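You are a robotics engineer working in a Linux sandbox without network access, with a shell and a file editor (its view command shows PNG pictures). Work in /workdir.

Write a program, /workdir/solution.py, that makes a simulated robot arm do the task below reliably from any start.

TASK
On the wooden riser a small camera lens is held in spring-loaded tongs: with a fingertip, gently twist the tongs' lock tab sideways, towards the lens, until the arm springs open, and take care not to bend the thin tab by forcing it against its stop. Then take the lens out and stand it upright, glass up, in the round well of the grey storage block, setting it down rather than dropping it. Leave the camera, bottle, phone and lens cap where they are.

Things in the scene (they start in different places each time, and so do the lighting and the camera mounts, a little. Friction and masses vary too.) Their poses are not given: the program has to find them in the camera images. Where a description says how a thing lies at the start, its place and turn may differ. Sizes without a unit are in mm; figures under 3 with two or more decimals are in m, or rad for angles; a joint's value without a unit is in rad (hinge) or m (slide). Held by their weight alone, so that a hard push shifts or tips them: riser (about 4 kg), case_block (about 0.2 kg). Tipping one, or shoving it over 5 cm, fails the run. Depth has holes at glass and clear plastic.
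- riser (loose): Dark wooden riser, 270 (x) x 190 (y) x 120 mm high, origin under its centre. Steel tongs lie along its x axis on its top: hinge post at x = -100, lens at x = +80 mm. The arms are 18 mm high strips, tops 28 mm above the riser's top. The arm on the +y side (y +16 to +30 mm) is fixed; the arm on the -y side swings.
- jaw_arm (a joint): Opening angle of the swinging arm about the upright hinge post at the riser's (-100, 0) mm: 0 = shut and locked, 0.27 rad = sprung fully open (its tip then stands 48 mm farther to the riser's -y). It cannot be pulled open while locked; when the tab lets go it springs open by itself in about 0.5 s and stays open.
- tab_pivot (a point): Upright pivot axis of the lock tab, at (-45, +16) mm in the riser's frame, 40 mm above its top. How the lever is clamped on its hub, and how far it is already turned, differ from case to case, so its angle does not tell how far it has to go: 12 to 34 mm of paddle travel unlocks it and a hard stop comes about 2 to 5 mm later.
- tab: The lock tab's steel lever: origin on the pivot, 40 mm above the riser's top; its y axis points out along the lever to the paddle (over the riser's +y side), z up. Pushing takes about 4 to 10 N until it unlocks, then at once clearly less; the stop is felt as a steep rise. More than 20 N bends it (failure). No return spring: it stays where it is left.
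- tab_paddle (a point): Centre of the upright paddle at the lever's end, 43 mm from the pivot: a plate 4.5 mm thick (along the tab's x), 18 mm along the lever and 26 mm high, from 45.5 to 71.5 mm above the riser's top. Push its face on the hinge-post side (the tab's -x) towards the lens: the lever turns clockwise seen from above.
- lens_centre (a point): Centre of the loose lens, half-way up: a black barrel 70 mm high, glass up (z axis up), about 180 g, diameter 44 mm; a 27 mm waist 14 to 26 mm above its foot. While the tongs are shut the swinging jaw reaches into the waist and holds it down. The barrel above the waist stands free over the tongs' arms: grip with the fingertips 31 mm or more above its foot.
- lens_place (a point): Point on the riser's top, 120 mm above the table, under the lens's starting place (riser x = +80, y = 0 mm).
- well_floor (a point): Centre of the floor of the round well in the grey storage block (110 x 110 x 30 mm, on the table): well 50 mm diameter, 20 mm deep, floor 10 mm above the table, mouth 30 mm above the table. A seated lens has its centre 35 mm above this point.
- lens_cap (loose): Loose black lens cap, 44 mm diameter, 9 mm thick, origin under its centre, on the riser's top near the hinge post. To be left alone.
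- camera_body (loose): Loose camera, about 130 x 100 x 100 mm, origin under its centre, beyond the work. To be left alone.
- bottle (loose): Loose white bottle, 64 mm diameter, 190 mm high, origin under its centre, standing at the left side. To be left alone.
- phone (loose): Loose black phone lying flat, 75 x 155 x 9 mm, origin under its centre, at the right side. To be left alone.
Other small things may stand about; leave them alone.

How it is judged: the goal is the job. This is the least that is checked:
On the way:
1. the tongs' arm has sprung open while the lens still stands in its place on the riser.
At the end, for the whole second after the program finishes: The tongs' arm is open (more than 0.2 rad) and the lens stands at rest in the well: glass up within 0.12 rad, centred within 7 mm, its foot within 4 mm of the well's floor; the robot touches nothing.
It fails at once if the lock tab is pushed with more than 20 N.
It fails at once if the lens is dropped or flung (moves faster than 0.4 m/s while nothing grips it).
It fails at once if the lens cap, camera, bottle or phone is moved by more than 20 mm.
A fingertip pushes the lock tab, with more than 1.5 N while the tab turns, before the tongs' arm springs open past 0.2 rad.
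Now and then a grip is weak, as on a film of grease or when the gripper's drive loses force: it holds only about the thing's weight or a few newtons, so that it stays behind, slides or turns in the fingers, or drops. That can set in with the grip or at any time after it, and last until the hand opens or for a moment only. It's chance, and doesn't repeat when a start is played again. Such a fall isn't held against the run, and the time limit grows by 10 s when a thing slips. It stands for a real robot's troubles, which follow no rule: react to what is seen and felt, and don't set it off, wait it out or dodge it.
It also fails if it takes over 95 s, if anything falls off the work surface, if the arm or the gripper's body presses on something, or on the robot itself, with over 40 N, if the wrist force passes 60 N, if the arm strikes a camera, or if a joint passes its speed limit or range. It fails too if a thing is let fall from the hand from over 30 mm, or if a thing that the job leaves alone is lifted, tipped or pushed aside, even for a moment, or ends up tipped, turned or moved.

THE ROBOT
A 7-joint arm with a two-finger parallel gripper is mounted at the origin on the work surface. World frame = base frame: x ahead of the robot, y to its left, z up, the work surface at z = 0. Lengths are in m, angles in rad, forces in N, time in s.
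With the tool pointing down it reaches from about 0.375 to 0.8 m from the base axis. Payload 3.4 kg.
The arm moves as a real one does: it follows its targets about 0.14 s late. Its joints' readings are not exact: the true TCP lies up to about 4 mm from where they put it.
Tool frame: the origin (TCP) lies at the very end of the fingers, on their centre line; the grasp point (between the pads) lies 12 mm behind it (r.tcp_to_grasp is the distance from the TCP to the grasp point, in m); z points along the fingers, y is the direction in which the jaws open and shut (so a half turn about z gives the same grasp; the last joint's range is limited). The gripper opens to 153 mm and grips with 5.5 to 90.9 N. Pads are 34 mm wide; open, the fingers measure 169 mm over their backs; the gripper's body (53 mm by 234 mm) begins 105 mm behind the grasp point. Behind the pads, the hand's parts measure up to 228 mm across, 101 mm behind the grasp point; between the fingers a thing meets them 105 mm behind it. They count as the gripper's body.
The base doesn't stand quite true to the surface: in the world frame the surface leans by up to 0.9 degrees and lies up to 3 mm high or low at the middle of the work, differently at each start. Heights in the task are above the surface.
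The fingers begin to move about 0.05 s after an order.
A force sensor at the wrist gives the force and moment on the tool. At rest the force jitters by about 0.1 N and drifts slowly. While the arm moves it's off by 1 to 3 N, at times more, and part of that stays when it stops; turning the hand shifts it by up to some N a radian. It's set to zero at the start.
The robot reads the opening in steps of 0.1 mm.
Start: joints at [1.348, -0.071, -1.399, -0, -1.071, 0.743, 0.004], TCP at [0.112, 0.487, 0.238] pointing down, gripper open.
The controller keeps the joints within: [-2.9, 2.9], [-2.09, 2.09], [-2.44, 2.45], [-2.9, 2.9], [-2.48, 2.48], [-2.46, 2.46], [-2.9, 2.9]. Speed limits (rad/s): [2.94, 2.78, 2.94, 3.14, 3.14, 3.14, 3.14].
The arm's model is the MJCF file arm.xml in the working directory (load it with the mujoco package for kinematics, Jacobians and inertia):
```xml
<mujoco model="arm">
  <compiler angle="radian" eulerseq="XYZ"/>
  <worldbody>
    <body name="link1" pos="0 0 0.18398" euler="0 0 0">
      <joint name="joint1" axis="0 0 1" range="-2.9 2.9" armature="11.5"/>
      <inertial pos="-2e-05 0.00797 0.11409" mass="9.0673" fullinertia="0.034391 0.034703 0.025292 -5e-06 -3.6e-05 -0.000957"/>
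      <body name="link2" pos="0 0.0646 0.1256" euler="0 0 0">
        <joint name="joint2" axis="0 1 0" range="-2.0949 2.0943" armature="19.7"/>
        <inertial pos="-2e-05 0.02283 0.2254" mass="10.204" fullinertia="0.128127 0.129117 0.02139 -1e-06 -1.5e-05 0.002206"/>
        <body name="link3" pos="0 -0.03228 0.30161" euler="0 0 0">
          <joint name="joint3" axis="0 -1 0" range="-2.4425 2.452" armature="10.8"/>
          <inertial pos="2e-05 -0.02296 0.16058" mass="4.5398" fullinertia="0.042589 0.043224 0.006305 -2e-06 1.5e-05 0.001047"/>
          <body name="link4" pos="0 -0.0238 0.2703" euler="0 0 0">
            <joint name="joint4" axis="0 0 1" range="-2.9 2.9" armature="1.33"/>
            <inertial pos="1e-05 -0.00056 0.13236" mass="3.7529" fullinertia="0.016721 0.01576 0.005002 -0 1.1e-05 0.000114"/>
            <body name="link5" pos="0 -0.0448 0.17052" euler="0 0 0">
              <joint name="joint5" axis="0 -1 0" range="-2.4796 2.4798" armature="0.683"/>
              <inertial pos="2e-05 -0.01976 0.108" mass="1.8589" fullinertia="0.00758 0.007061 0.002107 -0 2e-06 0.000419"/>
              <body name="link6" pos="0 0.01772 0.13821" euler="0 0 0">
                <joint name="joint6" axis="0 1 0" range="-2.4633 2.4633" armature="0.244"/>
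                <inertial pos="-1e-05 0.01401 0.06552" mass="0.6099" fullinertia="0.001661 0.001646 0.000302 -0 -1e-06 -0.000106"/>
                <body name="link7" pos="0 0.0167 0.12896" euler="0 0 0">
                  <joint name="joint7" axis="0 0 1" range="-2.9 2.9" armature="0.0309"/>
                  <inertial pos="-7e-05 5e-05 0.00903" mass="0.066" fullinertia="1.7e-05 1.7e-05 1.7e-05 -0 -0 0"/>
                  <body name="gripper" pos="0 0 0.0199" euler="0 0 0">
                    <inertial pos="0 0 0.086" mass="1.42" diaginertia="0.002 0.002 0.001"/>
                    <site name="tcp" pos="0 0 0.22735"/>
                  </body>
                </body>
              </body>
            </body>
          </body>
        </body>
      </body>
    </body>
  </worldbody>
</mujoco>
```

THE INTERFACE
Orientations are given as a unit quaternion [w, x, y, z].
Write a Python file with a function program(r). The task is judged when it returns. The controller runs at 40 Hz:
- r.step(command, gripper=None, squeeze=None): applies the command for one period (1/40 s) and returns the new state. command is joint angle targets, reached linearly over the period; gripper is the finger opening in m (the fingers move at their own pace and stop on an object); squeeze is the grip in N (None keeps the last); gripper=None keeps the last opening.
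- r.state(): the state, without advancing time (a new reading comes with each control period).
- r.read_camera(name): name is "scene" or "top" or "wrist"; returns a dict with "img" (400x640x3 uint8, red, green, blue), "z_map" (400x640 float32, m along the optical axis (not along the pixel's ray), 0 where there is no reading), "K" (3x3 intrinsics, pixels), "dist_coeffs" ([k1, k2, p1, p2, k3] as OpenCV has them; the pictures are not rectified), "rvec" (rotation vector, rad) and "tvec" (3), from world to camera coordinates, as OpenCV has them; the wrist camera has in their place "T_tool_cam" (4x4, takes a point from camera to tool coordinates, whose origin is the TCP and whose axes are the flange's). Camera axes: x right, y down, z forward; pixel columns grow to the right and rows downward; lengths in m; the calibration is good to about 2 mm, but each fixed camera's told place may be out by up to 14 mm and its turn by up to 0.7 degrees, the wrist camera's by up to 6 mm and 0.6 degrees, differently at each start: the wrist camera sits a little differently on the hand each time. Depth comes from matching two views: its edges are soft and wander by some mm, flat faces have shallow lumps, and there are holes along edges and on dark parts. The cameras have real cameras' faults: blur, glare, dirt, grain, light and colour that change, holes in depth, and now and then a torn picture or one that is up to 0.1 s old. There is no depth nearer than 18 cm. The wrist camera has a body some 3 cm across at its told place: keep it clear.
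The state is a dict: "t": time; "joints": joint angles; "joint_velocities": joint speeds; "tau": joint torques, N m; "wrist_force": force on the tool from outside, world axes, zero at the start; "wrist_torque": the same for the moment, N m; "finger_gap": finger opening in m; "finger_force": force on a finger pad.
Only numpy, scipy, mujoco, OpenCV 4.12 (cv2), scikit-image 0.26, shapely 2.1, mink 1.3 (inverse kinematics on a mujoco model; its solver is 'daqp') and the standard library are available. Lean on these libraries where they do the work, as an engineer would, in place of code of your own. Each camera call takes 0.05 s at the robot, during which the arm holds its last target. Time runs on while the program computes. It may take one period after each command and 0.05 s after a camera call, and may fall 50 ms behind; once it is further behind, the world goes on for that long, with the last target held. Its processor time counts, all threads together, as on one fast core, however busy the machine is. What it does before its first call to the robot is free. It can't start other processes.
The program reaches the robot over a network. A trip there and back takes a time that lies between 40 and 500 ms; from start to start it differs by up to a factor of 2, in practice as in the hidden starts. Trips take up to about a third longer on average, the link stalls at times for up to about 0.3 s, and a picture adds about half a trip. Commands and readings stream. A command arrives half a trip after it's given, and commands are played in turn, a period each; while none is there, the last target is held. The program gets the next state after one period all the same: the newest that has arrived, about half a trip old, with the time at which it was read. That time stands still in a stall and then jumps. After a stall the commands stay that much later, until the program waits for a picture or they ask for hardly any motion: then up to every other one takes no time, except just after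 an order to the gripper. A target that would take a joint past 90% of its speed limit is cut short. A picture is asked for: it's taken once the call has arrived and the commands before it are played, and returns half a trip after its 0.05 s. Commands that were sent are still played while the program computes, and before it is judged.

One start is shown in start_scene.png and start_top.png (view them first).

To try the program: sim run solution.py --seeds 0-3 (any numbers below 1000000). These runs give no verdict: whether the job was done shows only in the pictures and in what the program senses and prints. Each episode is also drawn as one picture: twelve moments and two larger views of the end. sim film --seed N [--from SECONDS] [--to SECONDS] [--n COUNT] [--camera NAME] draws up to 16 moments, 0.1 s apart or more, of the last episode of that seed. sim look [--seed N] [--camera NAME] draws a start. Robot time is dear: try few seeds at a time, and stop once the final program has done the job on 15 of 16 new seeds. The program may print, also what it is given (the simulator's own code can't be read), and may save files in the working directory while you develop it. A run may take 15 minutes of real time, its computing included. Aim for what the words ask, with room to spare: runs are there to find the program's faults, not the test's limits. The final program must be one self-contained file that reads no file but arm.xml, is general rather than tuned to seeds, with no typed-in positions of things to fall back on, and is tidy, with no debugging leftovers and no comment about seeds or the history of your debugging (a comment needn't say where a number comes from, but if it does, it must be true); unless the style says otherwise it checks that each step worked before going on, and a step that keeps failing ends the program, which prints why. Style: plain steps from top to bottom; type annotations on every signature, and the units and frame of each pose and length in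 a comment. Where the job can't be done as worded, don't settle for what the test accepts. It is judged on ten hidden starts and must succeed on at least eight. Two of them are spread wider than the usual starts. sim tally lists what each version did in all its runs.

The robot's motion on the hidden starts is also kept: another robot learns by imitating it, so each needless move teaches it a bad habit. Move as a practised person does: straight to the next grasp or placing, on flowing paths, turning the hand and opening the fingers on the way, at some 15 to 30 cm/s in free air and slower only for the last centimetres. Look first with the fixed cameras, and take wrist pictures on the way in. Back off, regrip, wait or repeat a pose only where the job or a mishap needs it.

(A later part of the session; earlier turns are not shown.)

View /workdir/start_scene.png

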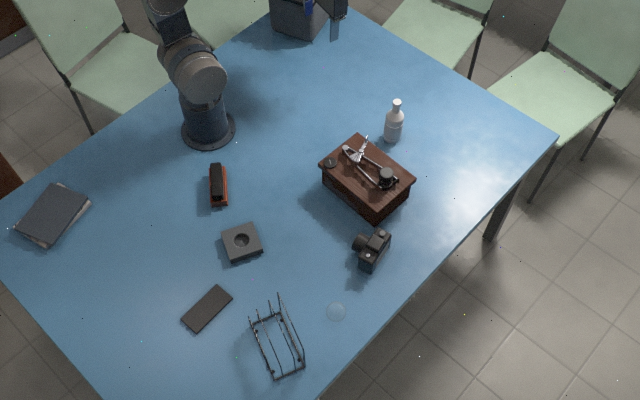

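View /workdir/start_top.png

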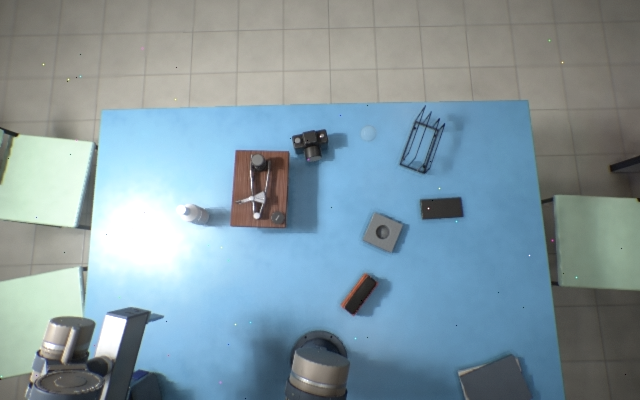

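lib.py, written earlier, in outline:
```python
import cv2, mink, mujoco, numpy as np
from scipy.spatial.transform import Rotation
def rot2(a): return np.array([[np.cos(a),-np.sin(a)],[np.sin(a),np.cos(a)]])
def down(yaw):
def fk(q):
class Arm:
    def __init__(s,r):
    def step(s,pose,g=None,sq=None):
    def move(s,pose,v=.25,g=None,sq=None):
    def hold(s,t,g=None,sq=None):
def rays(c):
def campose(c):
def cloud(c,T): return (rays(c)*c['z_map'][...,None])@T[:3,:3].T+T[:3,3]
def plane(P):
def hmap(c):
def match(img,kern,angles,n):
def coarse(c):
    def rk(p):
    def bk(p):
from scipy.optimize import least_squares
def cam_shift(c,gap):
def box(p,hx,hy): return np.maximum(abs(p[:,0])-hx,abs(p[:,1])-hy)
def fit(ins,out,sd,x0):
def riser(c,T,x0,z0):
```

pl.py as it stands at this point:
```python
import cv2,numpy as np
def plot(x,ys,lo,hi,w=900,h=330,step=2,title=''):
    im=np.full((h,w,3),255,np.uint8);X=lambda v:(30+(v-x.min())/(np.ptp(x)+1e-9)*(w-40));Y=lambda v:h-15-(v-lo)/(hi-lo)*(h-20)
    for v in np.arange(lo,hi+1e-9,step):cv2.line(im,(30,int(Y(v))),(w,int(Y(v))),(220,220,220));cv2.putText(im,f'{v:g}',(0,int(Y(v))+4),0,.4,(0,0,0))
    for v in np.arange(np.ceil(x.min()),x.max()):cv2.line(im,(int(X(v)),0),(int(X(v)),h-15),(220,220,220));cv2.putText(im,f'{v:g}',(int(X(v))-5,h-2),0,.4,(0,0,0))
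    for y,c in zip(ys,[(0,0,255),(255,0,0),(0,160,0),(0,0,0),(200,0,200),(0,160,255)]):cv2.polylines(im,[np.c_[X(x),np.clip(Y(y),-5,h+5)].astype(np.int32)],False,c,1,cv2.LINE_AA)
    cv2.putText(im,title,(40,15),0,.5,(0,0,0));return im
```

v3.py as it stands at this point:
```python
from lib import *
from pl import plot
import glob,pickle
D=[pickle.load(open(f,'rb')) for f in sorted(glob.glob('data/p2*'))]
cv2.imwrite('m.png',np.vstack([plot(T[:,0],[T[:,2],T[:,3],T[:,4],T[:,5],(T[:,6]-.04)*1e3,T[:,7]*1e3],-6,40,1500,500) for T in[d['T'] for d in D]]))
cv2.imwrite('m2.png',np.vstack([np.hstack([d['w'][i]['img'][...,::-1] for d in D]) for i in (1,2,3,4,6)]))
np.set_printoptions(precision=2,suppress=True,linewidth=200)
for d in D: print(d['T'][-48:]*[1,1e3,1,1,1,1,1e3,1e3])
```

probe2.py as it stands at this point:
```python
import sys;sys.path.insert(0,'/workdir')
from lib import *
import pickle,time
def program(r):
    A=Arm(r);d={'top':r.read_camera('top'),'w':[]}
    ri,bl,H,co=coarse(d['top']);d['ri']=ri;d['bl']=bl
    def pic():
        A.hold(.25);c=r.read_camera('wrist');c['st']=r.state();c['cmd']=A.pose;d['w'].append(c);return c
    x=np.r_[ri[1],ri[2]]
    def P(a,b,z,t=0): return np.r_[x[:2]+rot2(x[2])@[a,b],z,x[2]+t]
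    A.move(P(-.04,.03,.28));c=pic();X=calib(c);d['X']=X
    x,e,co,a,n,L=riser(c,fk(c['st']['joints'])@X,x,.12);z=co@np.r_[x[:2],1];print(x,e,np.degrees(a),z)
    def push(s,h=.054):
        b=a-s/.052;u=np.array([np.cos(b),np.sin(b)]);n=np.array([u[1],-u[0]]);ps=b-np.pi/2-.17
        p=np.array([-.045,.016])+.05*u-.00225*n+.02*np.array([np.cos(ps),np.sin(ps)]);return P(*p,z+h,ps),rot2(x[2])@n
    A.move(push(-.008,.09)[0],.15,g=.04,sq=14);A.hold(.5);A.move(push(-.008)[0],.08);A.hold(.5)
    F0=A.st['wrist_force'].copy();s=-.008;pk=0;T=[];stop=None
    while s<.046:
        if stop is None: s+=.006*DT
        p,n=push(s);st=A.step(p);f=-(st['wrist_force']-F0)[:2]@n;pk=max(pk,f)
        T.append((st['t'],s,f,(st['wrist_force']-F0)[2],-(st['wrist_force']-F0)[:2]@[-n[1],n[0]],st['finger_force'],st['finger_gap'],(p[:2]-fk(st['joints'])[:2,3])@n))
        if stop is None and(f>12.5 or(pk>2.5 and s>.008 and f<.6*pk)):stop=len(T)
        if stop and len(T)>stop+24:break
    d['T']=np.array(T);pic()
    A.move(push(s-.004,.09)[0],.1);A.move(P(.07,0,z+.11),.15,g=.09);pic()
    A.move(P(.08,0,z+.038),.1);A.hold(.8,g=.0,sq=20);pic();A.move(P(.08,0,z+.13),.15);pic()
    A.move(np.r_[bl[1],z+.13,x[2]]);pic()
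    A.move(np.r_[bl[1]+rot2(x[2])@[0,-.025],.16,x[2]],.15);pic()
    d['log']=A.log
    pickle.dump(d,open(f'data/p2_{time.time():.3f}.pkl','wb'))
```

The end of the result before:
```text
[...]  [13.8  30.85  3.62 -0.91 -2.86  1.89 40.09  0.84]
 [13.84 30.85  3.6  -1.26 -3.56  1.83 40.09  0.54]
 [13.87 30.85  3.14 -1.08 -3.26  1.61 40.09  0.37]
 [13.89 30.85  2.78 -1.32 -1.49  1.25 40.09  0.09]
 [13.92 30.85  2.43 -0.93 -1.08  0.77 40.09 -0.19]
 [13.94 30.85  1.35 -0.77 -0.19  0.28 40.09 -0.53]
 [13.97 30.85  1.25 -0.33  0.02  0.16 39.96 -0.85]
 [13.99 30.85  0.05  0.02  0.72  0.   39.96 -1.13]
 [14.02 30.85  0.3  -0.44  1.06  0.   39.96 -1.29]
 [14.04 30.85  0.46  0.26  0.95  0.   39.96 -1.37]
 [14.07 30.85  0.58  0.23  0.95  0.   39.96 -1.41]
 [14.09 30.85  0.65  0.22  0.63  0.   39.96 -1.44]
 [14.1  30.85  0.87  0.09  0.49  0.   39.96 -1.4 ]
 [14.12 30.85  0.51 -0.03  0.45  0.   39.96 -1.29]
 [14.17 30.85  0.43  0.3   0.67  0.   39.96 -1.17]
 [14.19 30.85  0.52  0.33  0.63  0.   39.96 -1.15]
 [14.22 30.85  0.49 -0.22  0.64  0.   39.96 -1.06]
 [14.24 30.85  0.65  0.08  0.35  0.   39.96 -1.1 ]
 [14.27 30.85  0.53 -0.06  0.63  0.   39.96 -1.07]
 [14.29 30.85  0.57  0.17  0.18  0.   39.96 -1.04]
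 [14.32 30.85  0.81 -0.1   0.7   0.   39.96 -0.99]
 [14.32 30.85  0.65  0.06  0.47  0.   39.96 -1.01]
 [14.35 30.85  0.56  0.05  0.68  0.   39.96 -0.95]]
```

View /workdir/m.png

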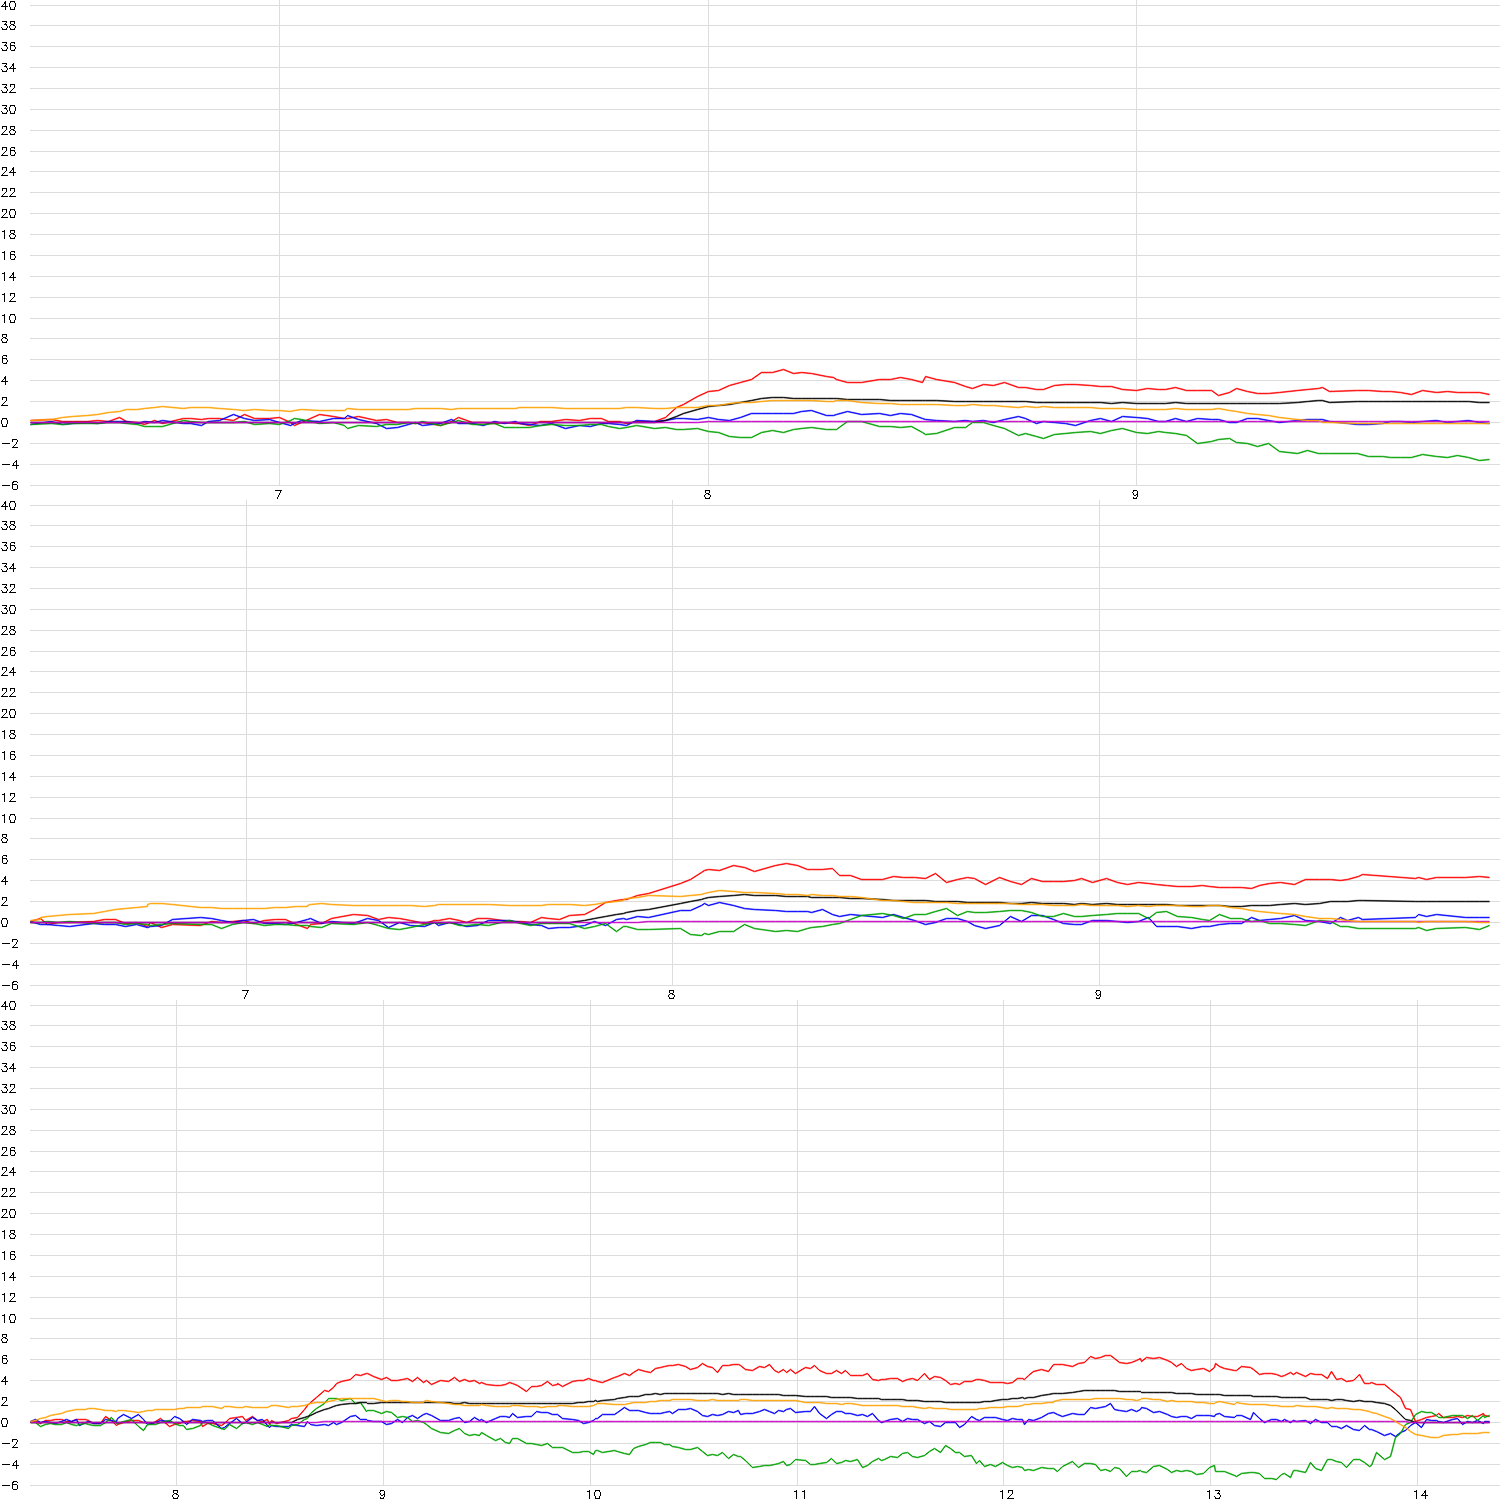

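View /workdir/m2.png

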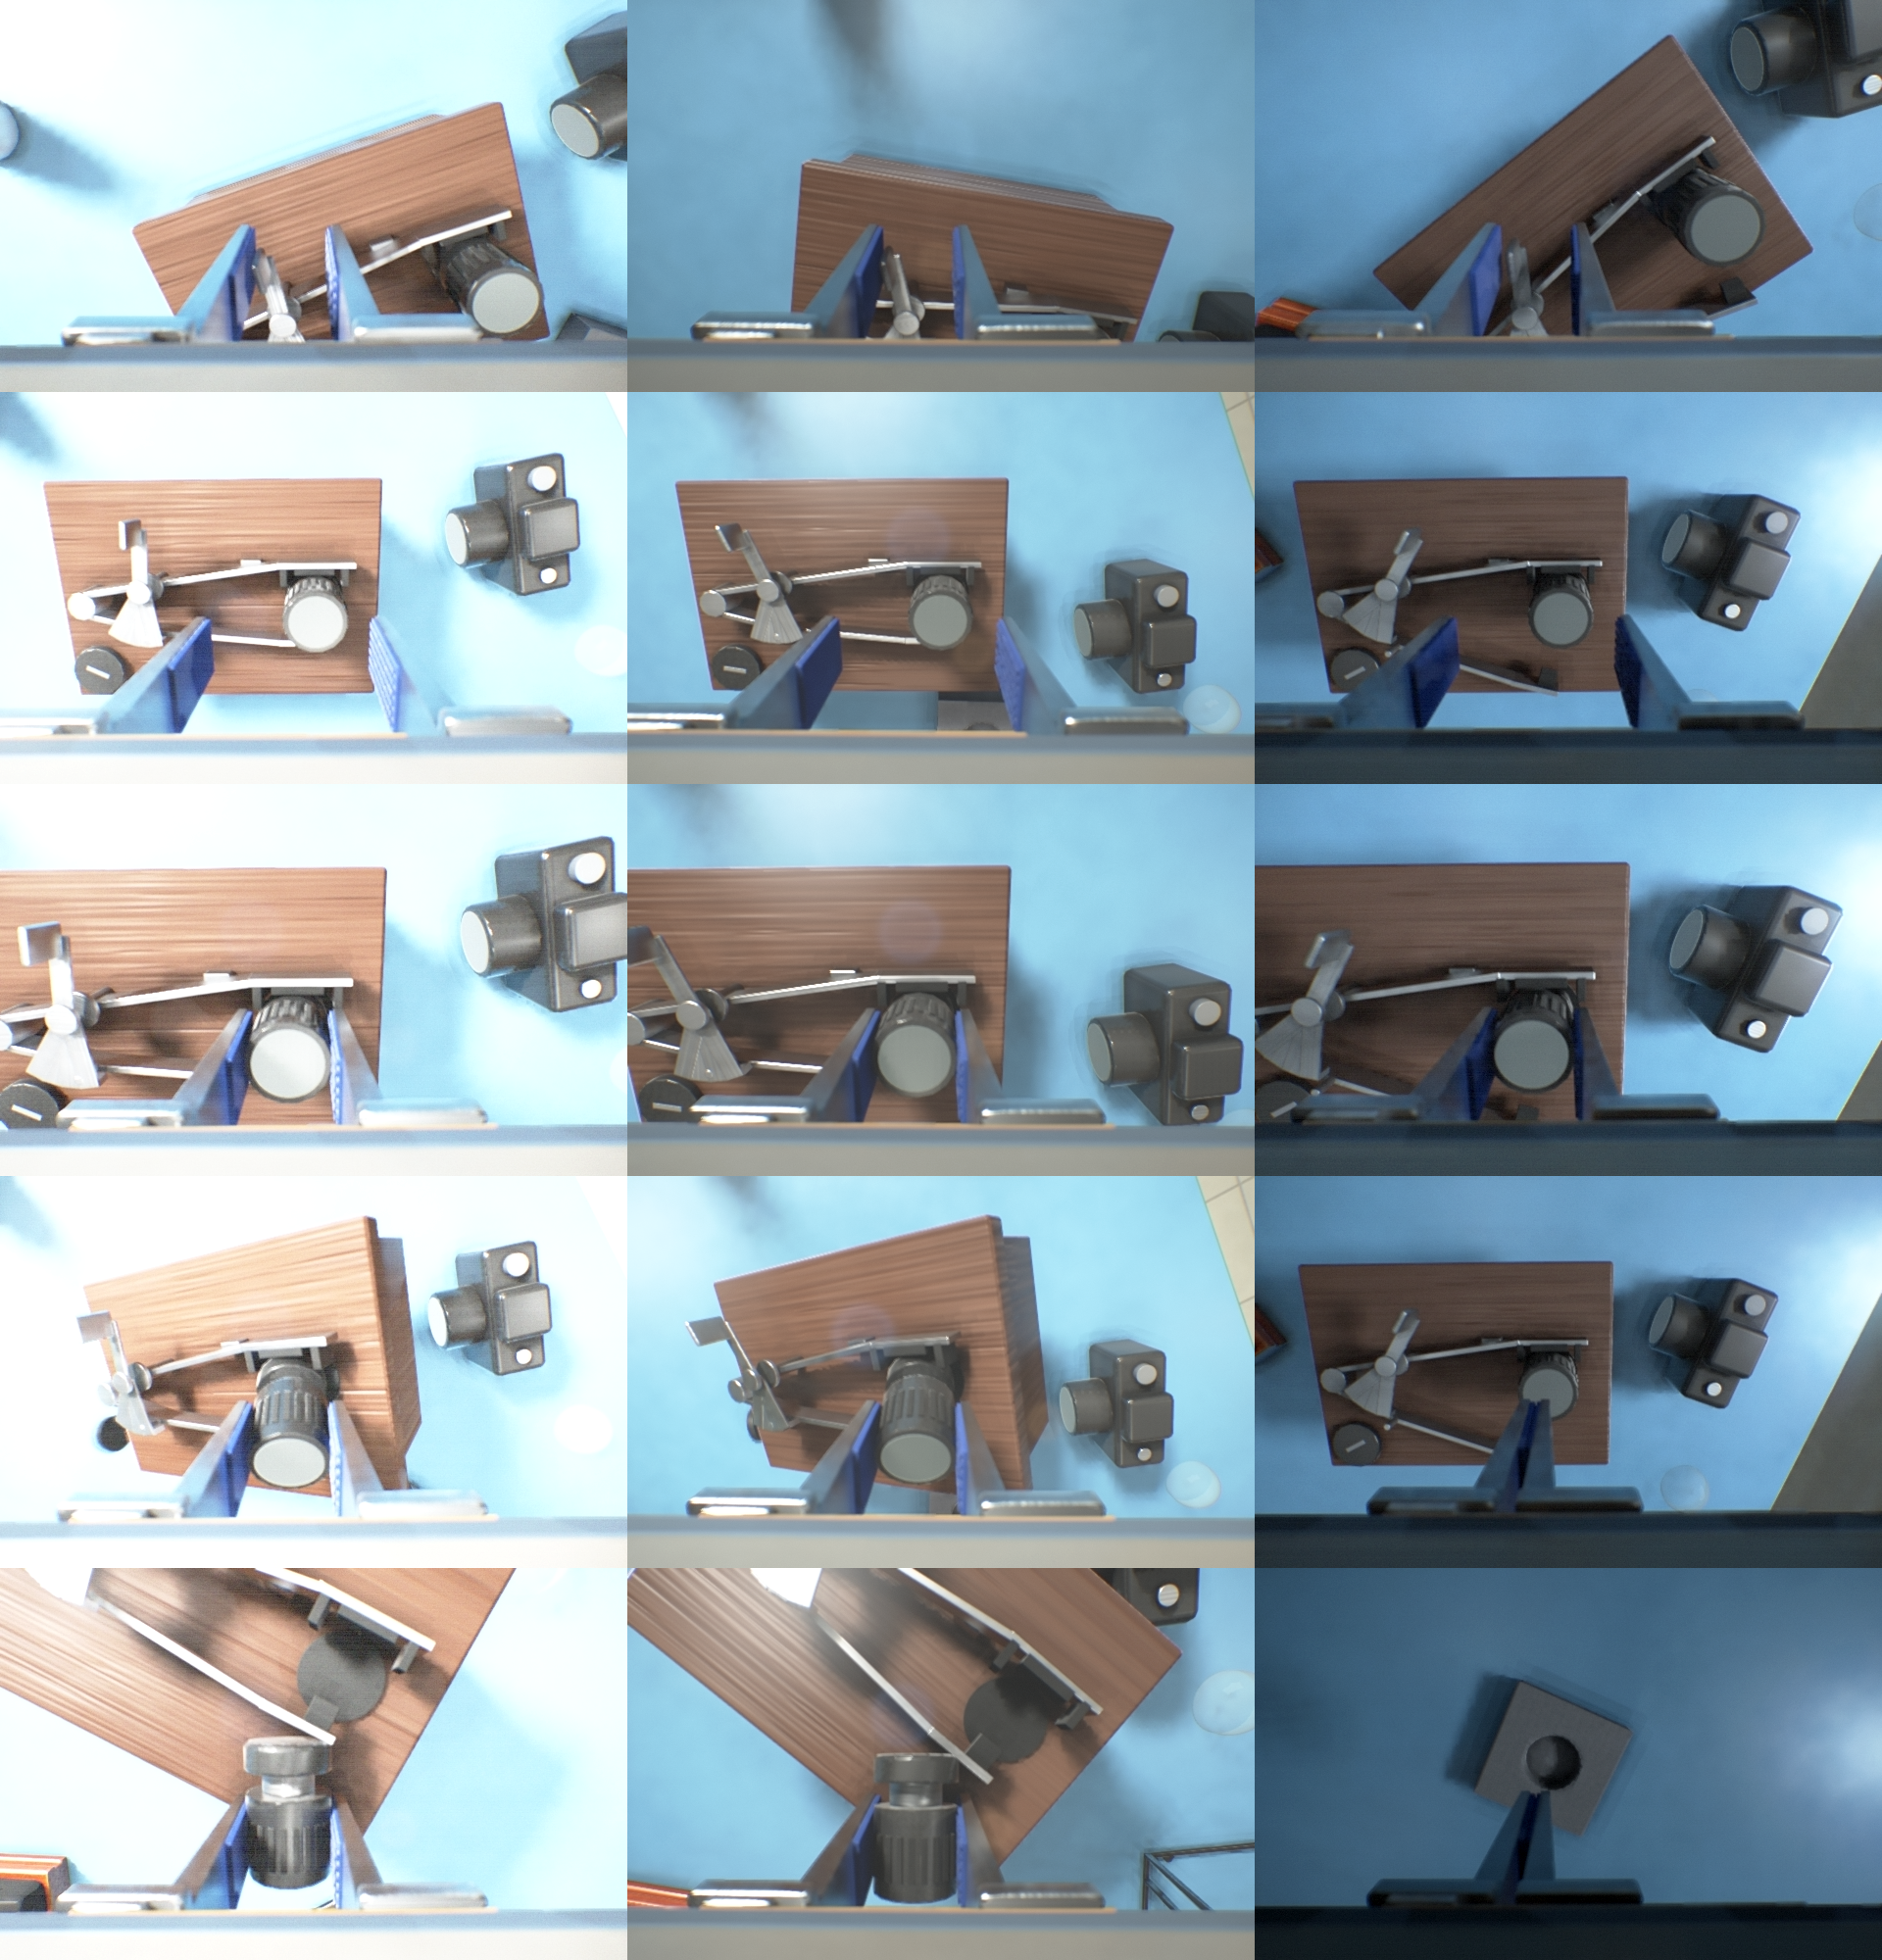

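```bash
cd /workdir; cat > v4.py <<'E'
from lib import *
import glob,pickle
np.set_printoptions(precision=1,suppress=True,linewidth=200)
d=pickle.load(open(sorted(glob.glob('data/p2*'))[2],'rb'))
for p,s in d['log'][::2]:
    if 17.3<s['t']<20.3 or 4.6<s['t']<6.4: print(round(s['t'],2),p[:3]*1e3,(fk(s['joints'])[:3,3]-p[:3])*1e3,s['wrist_force'],round(s['finger_force'],1),round(s['finger_gap']*1e3,1))
E
python v4.py
python - <<'E'
s=open('/workdir/probe2.py').read()
s=s.replace("sq=14","sq=6.5").replace("while s<.046","while s<.052").replace("(f>12.5 or(pk>2.5 and s>.008 and f<.6*pk))","(st['finger_force']>5.7 or f>12 or st['finger_gap']>.043)")
i=s.index("    A.move(push(s-.004");j=s.index("    d['log']")
s=s[:i]+s[j:];s=s.replace('p2_','p3_')
open('/workdir/probe3.py','w').write(s)
E
sim run probe3.py --seeds 2-5
cat > v3.py <<'E'
from lib import *
from pl import plot
import glob,pickle
D=[pickle.load(open(f,'rb')) for f in sorted(glob.glob('data/p3*'))]
cv2.imwrite('m.png',np.vstack([plot(T[:,0],[T[:,2],T[:,3],T[:,4],2*T[:,5],(T[:,6]-.04)*1e3,T[:,7]*1e3],-6,20,1500,400,title=str(T[-1,1])) for T in[d['T'] for d in D]]))
E
python v3.py
```

View /workdir/m.png

```text
4.94 [472.7 -68.7 279. ] [-0.2  0.1  1.1] [0.8 1.  0.1] 0.0 152.9
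4.99 [472.7 -68.2 276.1] [-0.1 -0.4  4. ] [0.3 0.6 0.1] 0.0 152.9
5.04 [472.7 -67.6 271.7] [-0.1 -1.1  8.4] [0.4 0.9 0.3] 0.0 152.9
5.09 [472.7 -66.7 266.1] [-0.1 -2.  14. ] [0.4 0.8 0.1] 0.0 149.3
5.14 [472.7 -65.7 259.6] [-0.  -3.1 20.3] [0.5 0.7 1. ] 0.0 140.8
5.18 [472.7 -64.6 252.4] [ 0.3 -4.2 26.5] [0.4 1.  1.5] 0.0 132.3
5.24 [472.8 -63.5 245. ] [ 0.8 -5.3 31.3] [0.8 1.4 0.1] 0.0 119.9
5.29 [472.8 -62.3 237.5] [ 0.8 -6.  35. ] [ 0.  -0.   0.7] 0.0 108.9
5.34 [472.8 -61.2 230.4] [ 0.8 -6.4 37.2] [ 0.1 -0.1  0.7] 0.0 97.7
5.39 [472.8 -60.2 223.8] [ 0.6 -6.4 37.5] [-0.1  0.4 -0.3] 0.0 86.7
5.41 [472.8 -59.4 218.2] [ 0.5 -6.9 40.8] [-0.   0.1 -0.6] 0.0 83.1
5.49 [472.8 -58.7 213.8] [-0.5 -5.3 32.5] [1.  0.9 0. ] 0.0 64.5
5.53 [472.8 -58.3 211. ] [-0.9 -4.7 28.9] [1.2 0.9 0.5] 0.0 55.3
5.59 [472.8 -58.1 209.9] [-1.4 -3.5 21.2] [ 0.9  1.8 -0.8] 0.0 44.8
5.64 [472.8 -58.1 209.9] [-1.7 -2.4 14.3] [ 1.5  1.3 -1. ] 0.0 41.7
5.69 [472.8 -58.1 209.9] [-1.8 -1.5  8.6] [ 0.3  0.7 -1.3] 0.0 40.6
5.73 [472.8 -58.1 209.9] [-1.8 -0.8  4.7] [ 0.3  1.9 -0.7] 0.0 40.2
5.78 [472.8 -58.1 209.9] [-1.9 -0.3  1.4] [ 0.9  1.2 -1.4] 0.0 40.1
5.82 [472.8 -58.1 209.9] [-1.7 -0.   0.2] [ 0.2  1.1 -1.4] 0.0 40.1
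5.88 [472.8 -58.1 209.9] [-1.2  0.  -0.5] [ 0.3  0.9 -0.6] 0.0 40.0
5.93 [472.8 -58.1 209.9] [-0.4 -0.1 -0.1] [ 0.6  1.  -0.2] 0.0 40.0
5.97 [472.8 -58.1 209.9] [ 0.  -0.1  0.2] [-0.1  1.  -0.1] 0.0 40.0
6.02 [472.8 -58.1 209.9] [ 0.4 -0.2  0.6] [ 0.5  1.2 -0.1] 0.0 40.0
6.09 [472.8 -58.1 209.9] [ 0.7 -0.1  0.9] [0.6 1.  0. ] 0.0 40.0
6.14 [472.8 -58.1 209.4] [ 0.7 -0.2  1.4] [0.4 0.9 0.1] 0.0 40.0
6.19 [472.8 -58.1 207.8] [ 0.7 -0.2  3. ] [ 0.6  0.9 -0.1] 0.0 40.0
6.23 [472.8 -58.1 205.4] [ 0.6 -0.1  5.4] [ 0.7  1.  -0.1] 0.0 40.0
6.28 [472.8 -58.1 202.3] [ 0.6 -0.2  8.4] [ 0.5  1.  -0.2] 0.0 40.0
6.34 [472.8 -58.1 198.8] [ 0.6 -0.2 11.8] [0.  1.1 0. ] 0.0 40.0
6.38 [472.8 -58.1 194.9] [ 0.7 -0.1 15.2] [0.1 1.  0.2] 0.0 40.0
17.33 [602.3 -85.5 195.2] [-2.8 -1.6 25.1] [ 0.3  0.1 -0.7] 0.0 90.0
17.38 [603.  -85.3 190.2] [-3.2 -1.7 25.6] [ 0.2  0.4 -0.9] 0.0 90.0
17.42 [603.6 -85.  185.2] [-3.7 -1.8 27.3] [ 0.3  0.4 -0.3] 0.0 90.0
17.48 [604.2 -84.8 180.4] [-3.8 -1.6 25.5] [ 1.2  0.8 -0.4] 0.0 90.0
17.52 [604.8 -84.6 175.9] [-4.1 -1.5 26.7] [ 1.2  1.  -0.2] 0.0 90.0
17.57 [605.4 -84.5 171.6] [-3.9 -1.3 25.1] [ 0.4  0.9 -0.2] 0.0 90.0
17.63 [605.9 -84.3 167.8] [-3.6 -1.1 23.2] [ 0.2  0.6 -0.1] 0.0 90.0
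17.68 [606.3 -84.2 164.5] [-3.5 -1.  22.5] [ 0.6  0.7 -0.3] 0.0 90.0
17.73 [606.7 -84.  161.8] [-3.5 -0.8 20.1] [ 0.9  1.6 -0.1] 0.0 90.0
17.78 [607.  -84.  159.7] [-3.2 -0.7 18.4] [ 0.7  1.1 -0. ] 0.0 90.0
17.83 [607.2 -83.9 158.4] [-2.4 -0.7 16.1] [0.7 1.3 0.2] 0.0 90.0
17.88 [607.2 -83.9 157.9] [-1.7 -0.5 13. ] [1.5 1.  0.7] 0.0 90.0
17.93 [607.2 -83.9 157.9] [-1.3 -0.4 10. ] [ 0.9  1.1 -0. ] 0.0 90.0
17.98 [607.2 -83.9 157.9] [-1.  -0.2  6.2] [ 0.4  0.8 -0.5] 0.0 90.0
18.02 [607.2 -83.9 157.9] [-0.9 -0.1  4.3] [ 0.6  1.  -0.3] 0.0 90.0
18.08 [607.2 -83.9 157.9] [-0.8  0.1  1.4] [ 1.   0.8 -0.5] 0.0 89.2
18.12 [607.2 -83.9 157.9] [-0.8  0.1  0.5] [ 1.2  0.5 -0.2] 0.0 85.2
18.18 [607.2 -83.9 157.9] [-0.5  0.1 -0.2] [0.7 0.7 0.1] 0.0 73.0
18.23 [607.2 -83.9 157.9] [-0.2  0.1 -0.1] [0.6 0.4 0.4] 0.0 62.4
18.28 [607.2 -83.9 157.9] [-0.1  0.  -0.1] [0.8 0.5 0.6] 0.0 51.5
18.32 [607.2 -83.9 157.9] [ 0.1  0.  -0.1] [ 0.9 -0.2  1.9] 18.0 42.7
18.38 [607.2 -83.9 157.9] [ 0.1  0.  -0.1] [0.5 0.7 1.1] 20.0 42.6
18.4 [607.2 -83.9 157.9] [ 0.2  0.  -0.1] [0.7 0.4 0.8] 20.0 42.6
18.48 [607.2 -83.9 157.9] [ 0.2  0.  -0.1] [0.5 0.3 1.2] 20.0 42.6
18.52 [607.2 -83.9 157.9] [ 0.2  0.  -0.1] [0.5 0.5 1.1] 12.4 42.7
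18.56 [607.2 -83.9 157.9] [ 0.1  0.  -0. ] [0.5 0.2 0.6] 8.8 42.8
18.62 [607.2 -83.9 157.9] [ 0.2  0.  -0.1] [0.9 0.6 0.7] 7.9 42.8
18.67 [607.2 -83.9 157.9] [ 0.2 -0.  -0.1] [0.5 0.3 0.6] 7.9 42.8
18.73 [607.2 -83.9 157.9] [ 0.2  0.1 -0.1] [0.7 0.2 0.7] 7.8 42.8
18.78 [607.2 -83.9 157.9] [ 0.2  0.  -0.1] [0.4 0.4 0.8] 7.8 42.8
18.83 [607.2 -83.9 157.9] [ 0.2  0.  -0.1] [0.2 0.6 0.8] 7.8 42.8
18.88 [607.2 -83.9 157.9] [ 0.2  0.  -0.1] [0.6 0.4 0.7] 7.8 42.8
18.93 [607.2 -83.9 157.9] [ 0.1 -0.  -0.1] [0.7 0.5 0.7] 7.8 42.8
19.2 [607.2 -83.9 158.8] [ 0.1  0.  -0.9] [0.5 0.4 0.8] 7.8 42.8
19.24 [607.2 -83.9 161.1] [ 0.2  0.  -3.3] [0.6 0.6 0.8] 7.8 42.8
19.3 [607.2 -83.9 164.8] [ 0.2  0.  -6.9] [0.4 0.3 0.8] 7.8 42.8
19.34 [607.2 -83.9 169.6] [  0.1  -0.  -11.7] [ 0.3  0.4 -0.4] 7.8 42.8
19.4 [607.2 -83.9 175.3] [  0.1   0.1 -17.2] [ 1.   0.2 -0.9] 7.8 42.8
19.45 [607.2 -83.9 181.8] [ -0.2   0.1 -22.9] [ 1.   0.1 -0.9] 7.8 42.8
19.5 [607.2 -83.9 188.9] [ -0.6   0.1 -28.2] [ 0.7  1.  -1.2] 7.8 42.8
19.55 [607.2 -83.9 196.3] [ -1.    0.2 -32.5] [ 0.8  0.8 -2. ] 7.8 42.8
19.6 [607.2 -83.9 203.9] [ -1.    0.2 -35.6] [ 0.4  0.6 -0.9] 7.8 42.8
19.65 [607.2 -83.9 211.6] [ -0.8   0.1 -37.3] [-0.5  0.4 -1. ] 7.8 42.7
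19.7 [607.2 -83.9 219. ] [ -0.4   0.1 -37.9] [-0.6 -0.4 -0.5] 7.8 42.7
19.75 [607.2 -83.9 226.1] [  0.    0.1 -37.5] [ 0.1 -0.5 -0.7] 7.4 41.9
19.8 [607.2 -83.9 232.6] [  0.5  -0.  -36.2] [ 2.1 -0.3 -0.1] 0.0 20.7
19.84 [607.2 -83.9 238.3] [  0.9  -0.1 -35.3] [ 1.2  0.2 -0.1] 0.0 8.6
19.88 [607.2 -83.9 243.1] [  1.   -0.1 -34.9] [ 1.2  0.9 -0.1] 0.0 4.3
19.95 [607.2 -83.9 246.8] [  1.1  -0.1 -27.3] [ 0.6  0.8 -0.3] 0.0 0.9
19.99 [607.2 -83.9 249.1] [  1.1  -0.1 -23.7] [ 0.1  0.3 -0. ] 0.0 0.5
20.05 [607.2 -83.9 249.9] [  1.1  -0.1 -16.7] [-0.2  0.9  0.2] 0.0 0.4
20.09 [607.2 -83.9 249.9] [  1.2  -0.1 -11.8] [ 0.2  1.3 -0.1] 0.0 0.4
20.14 [607.2 -83.9 249.9] [ 1.2 -0.1 -6.9] [0.2 1.  1.1] 0.0 0.4
20.19 [607.2 -83.9 249.9] [ 1.2 -0.2 -3.2] [0.2 1.3 1.2] 0.0 0.4
20.23 [607.2 -83.9 249.9] [ 1.2 -0.1 -1.1] [0.7 1.6 0.7] 0.0 0.4
seed 2: ran (18.49 s, 0.24 s of it while the program computed)
  peaks (forces smoothed over 0.04 s; joint_speed as a share of its limit): {'wrist_N': 9.21, 'joint_speed': 0.23}
  printed:
    [ 0.54051287  0.15551398 -0.50857042] 0.005044136191677175 119.76575013906802 0.12085450280590462
seed 3: ran (19.62 s, 0.26 s of it while the program computed)
  peaks (forces smoothed over 0.04 s; joint_speed as a share of its limit): {'wrist_N': 9.03, 'joint_speed': 0.24}
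  printed:
    [ 0.5361667  -0.15499243 -0.01664934] 0.00921474358974359 107.69058219844422 0.11547521513764762
seed 4: ran (17.48 s, 0.23 s of it while the program computed)
  peaks (forces smoothed over 0.04 s; joint_speed as a share of its limit): {'wrist_N': 9.02, 'joint_speed': 0.17}
  printed:
    [ 0.49130529  0.2960642  -0.27148752] 0.010828821324448146 109.29911247203708 0.12050875982404859
seed 5: ran (20.31 s, 0.23 s of it while the program computed)
  peaks (forces smoothed over 0.04 s; joint_speed as a share of its limit): {'wrist_N': 8.18, 'joint_speed': 0.25}
  printed:
    [ 0.54730976 -0.27605016 -0.44523529] 0.012466607301869992 101.0417844202892 0.11545792212221631
seed 2 drawn, picture: /workdir/pics/film_18_2.png
seed 3 drawn, picture: /workdir/pics/film_18_3.png
seed 4 drawn, picture: /workdir/pics/film_18_4.png
seed 5 drawn, picture: /workdir/pics/film_18_5.png
4 run
```

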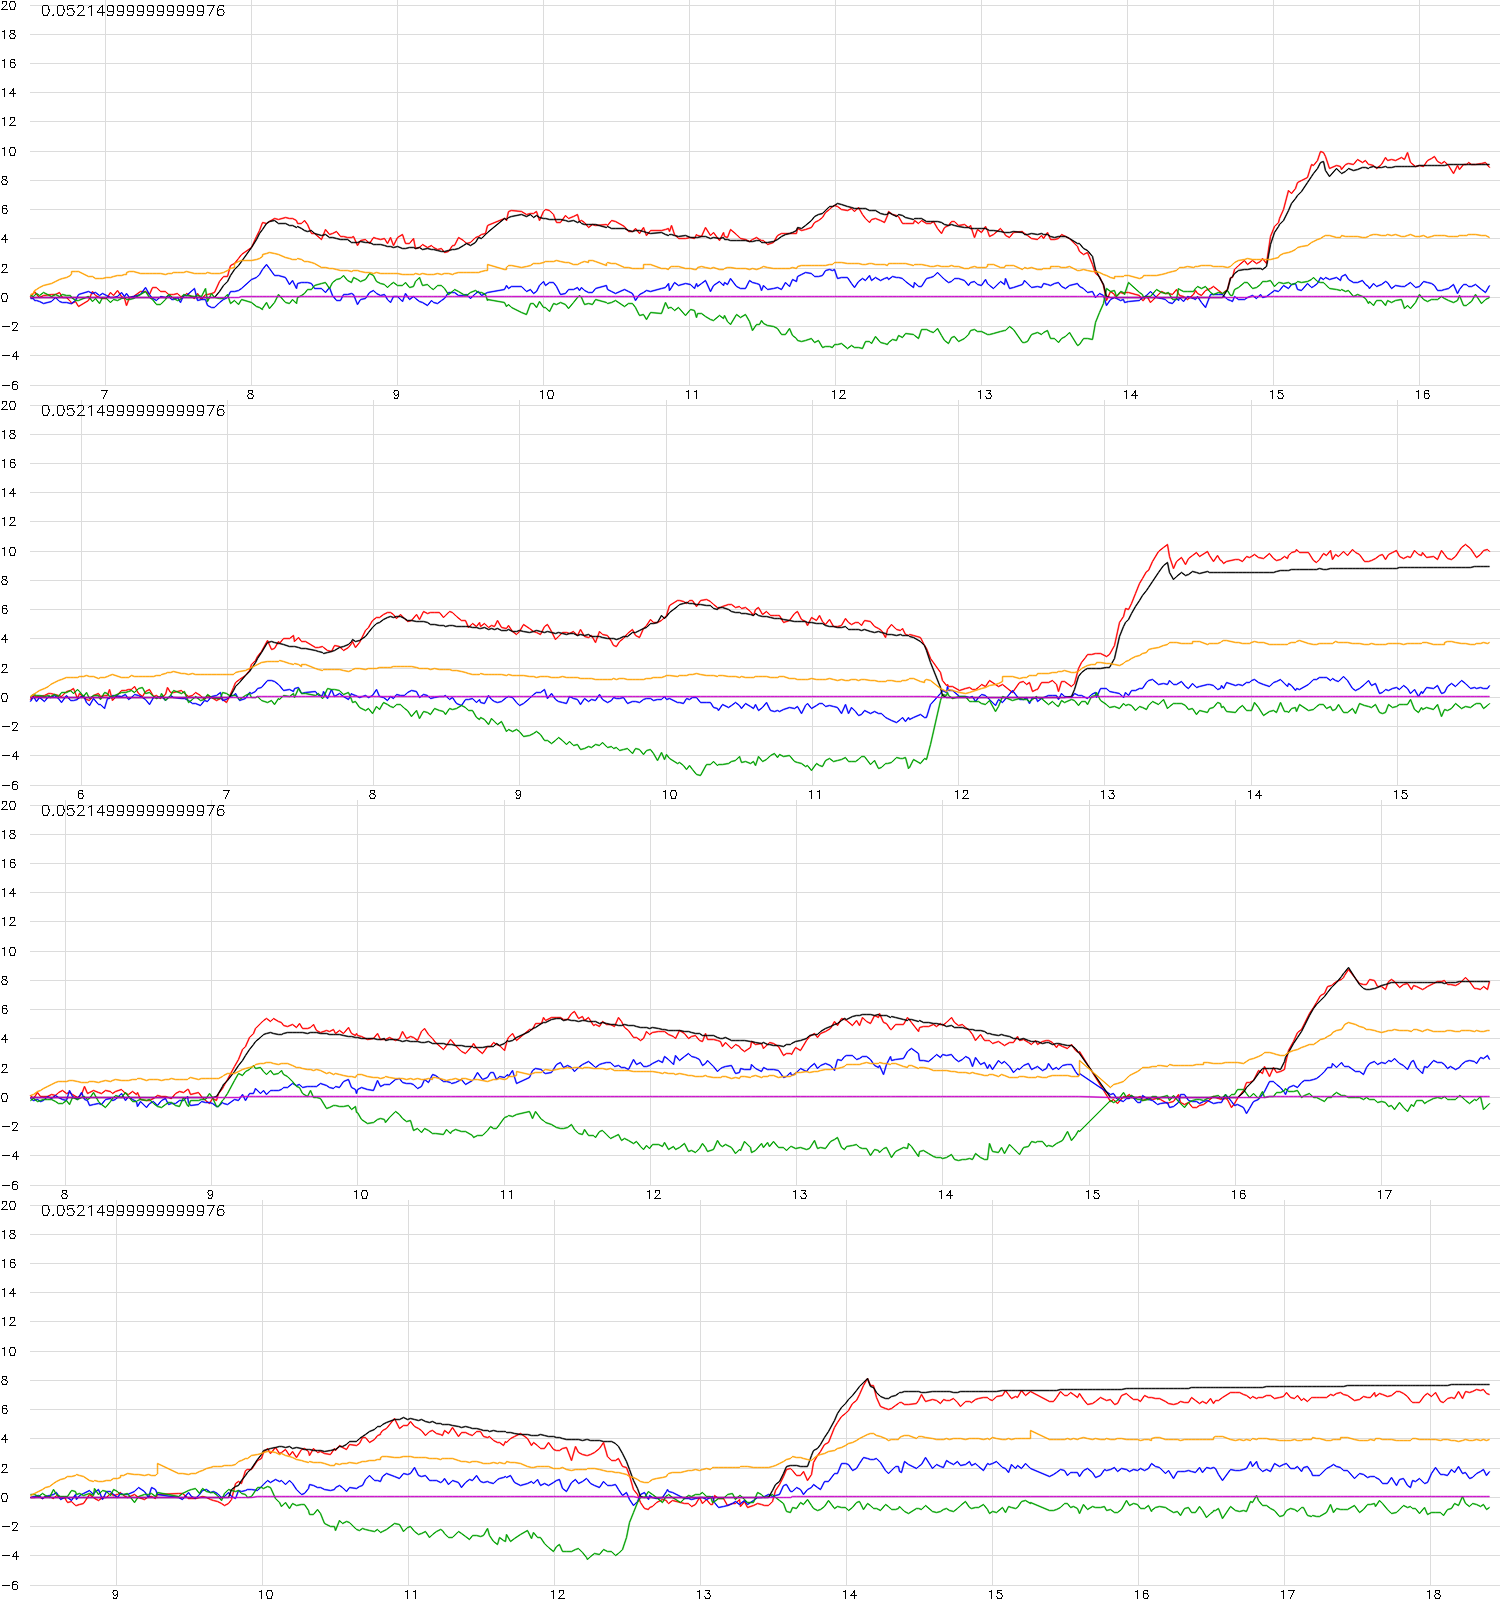

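```bash
cd /workdir; cat > v5.py <<'E'
from lib import *
import glob,pickle
D=[pickle.load(open(f,'rb')) for f in sorted(glob.glob('data/p2*'))]
def plot(a,b,col,ra,rb,s=4):
    im=np.full((int((rb[1]-rb[0])*s),int((ra[1]-ra[0])*s),3),255,np.uint8)
    for t in range(-100,100,10):
        cv2.line(im,(int((t-ra[0])*s),0),(int((t-ra[0])*s),999),(0,0,0) if t==0 else (200,200,200));cv2.line(im,(0,int((t-rb[0])*s)),(999,int((t-rb[0])*s)),(0,0,0) if t==0 else (200,200,200))
    for x,y,c in zip(a,b,col): cv2.circle(im,(int((x-ra[0])*s),int((y-rb[0])*s)),1,tuple(map(int,c)),-1)
    return cv2.copyMakeBorder(im,2,2,2,2,0)
rows=[]
for d,i in((D[0],3),(D[2],3),(D[1],4),(D[1],6)):
    c=d['w'][i];P=cloud(c,d['X'])*1e3
    p=P[(c['z_map']>0)&(P[...,2]<60)&(abs(P[...,1])<20)&(abs(P[...,0])<50)]
    col=cv2.applyColorMap(np.clip((p[:,2]+40)*2.5,0,255).astype(np.uint8)[:,None],cv2.COLORMAP_TURBO)[:,0]
    col2=cv2.applyColorMap(np.clip(abs(p[:,1])*12,0,255).astype(np.uint8)[:,None],cv2.COLORMAP_TURBO)[:,0]
    h=cv2.applyColorMap(np.clip((P[...,2]+40)*2.5,0,255).astype(np.uint8),cv2.COLORMAP_TURBO);h[c['z_map']==0]=0
    rows.append(np.hstack([plot(p[:,1],p[:,0],col,(-50,50),(-50,50)),plot(p[:,0],p[:,2],col2,(-50,50),(-45,55)),cv2.resize(h[150:352,200:402],None,fx=2,fy=2),cv2.resize(c['img'][150:352,200:402,::-1],None,fx=2,fy=2)]))
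cv2.imwrite('m.png',np.vstack(rows))
E
python v5.py
```

View /workdir/m.png

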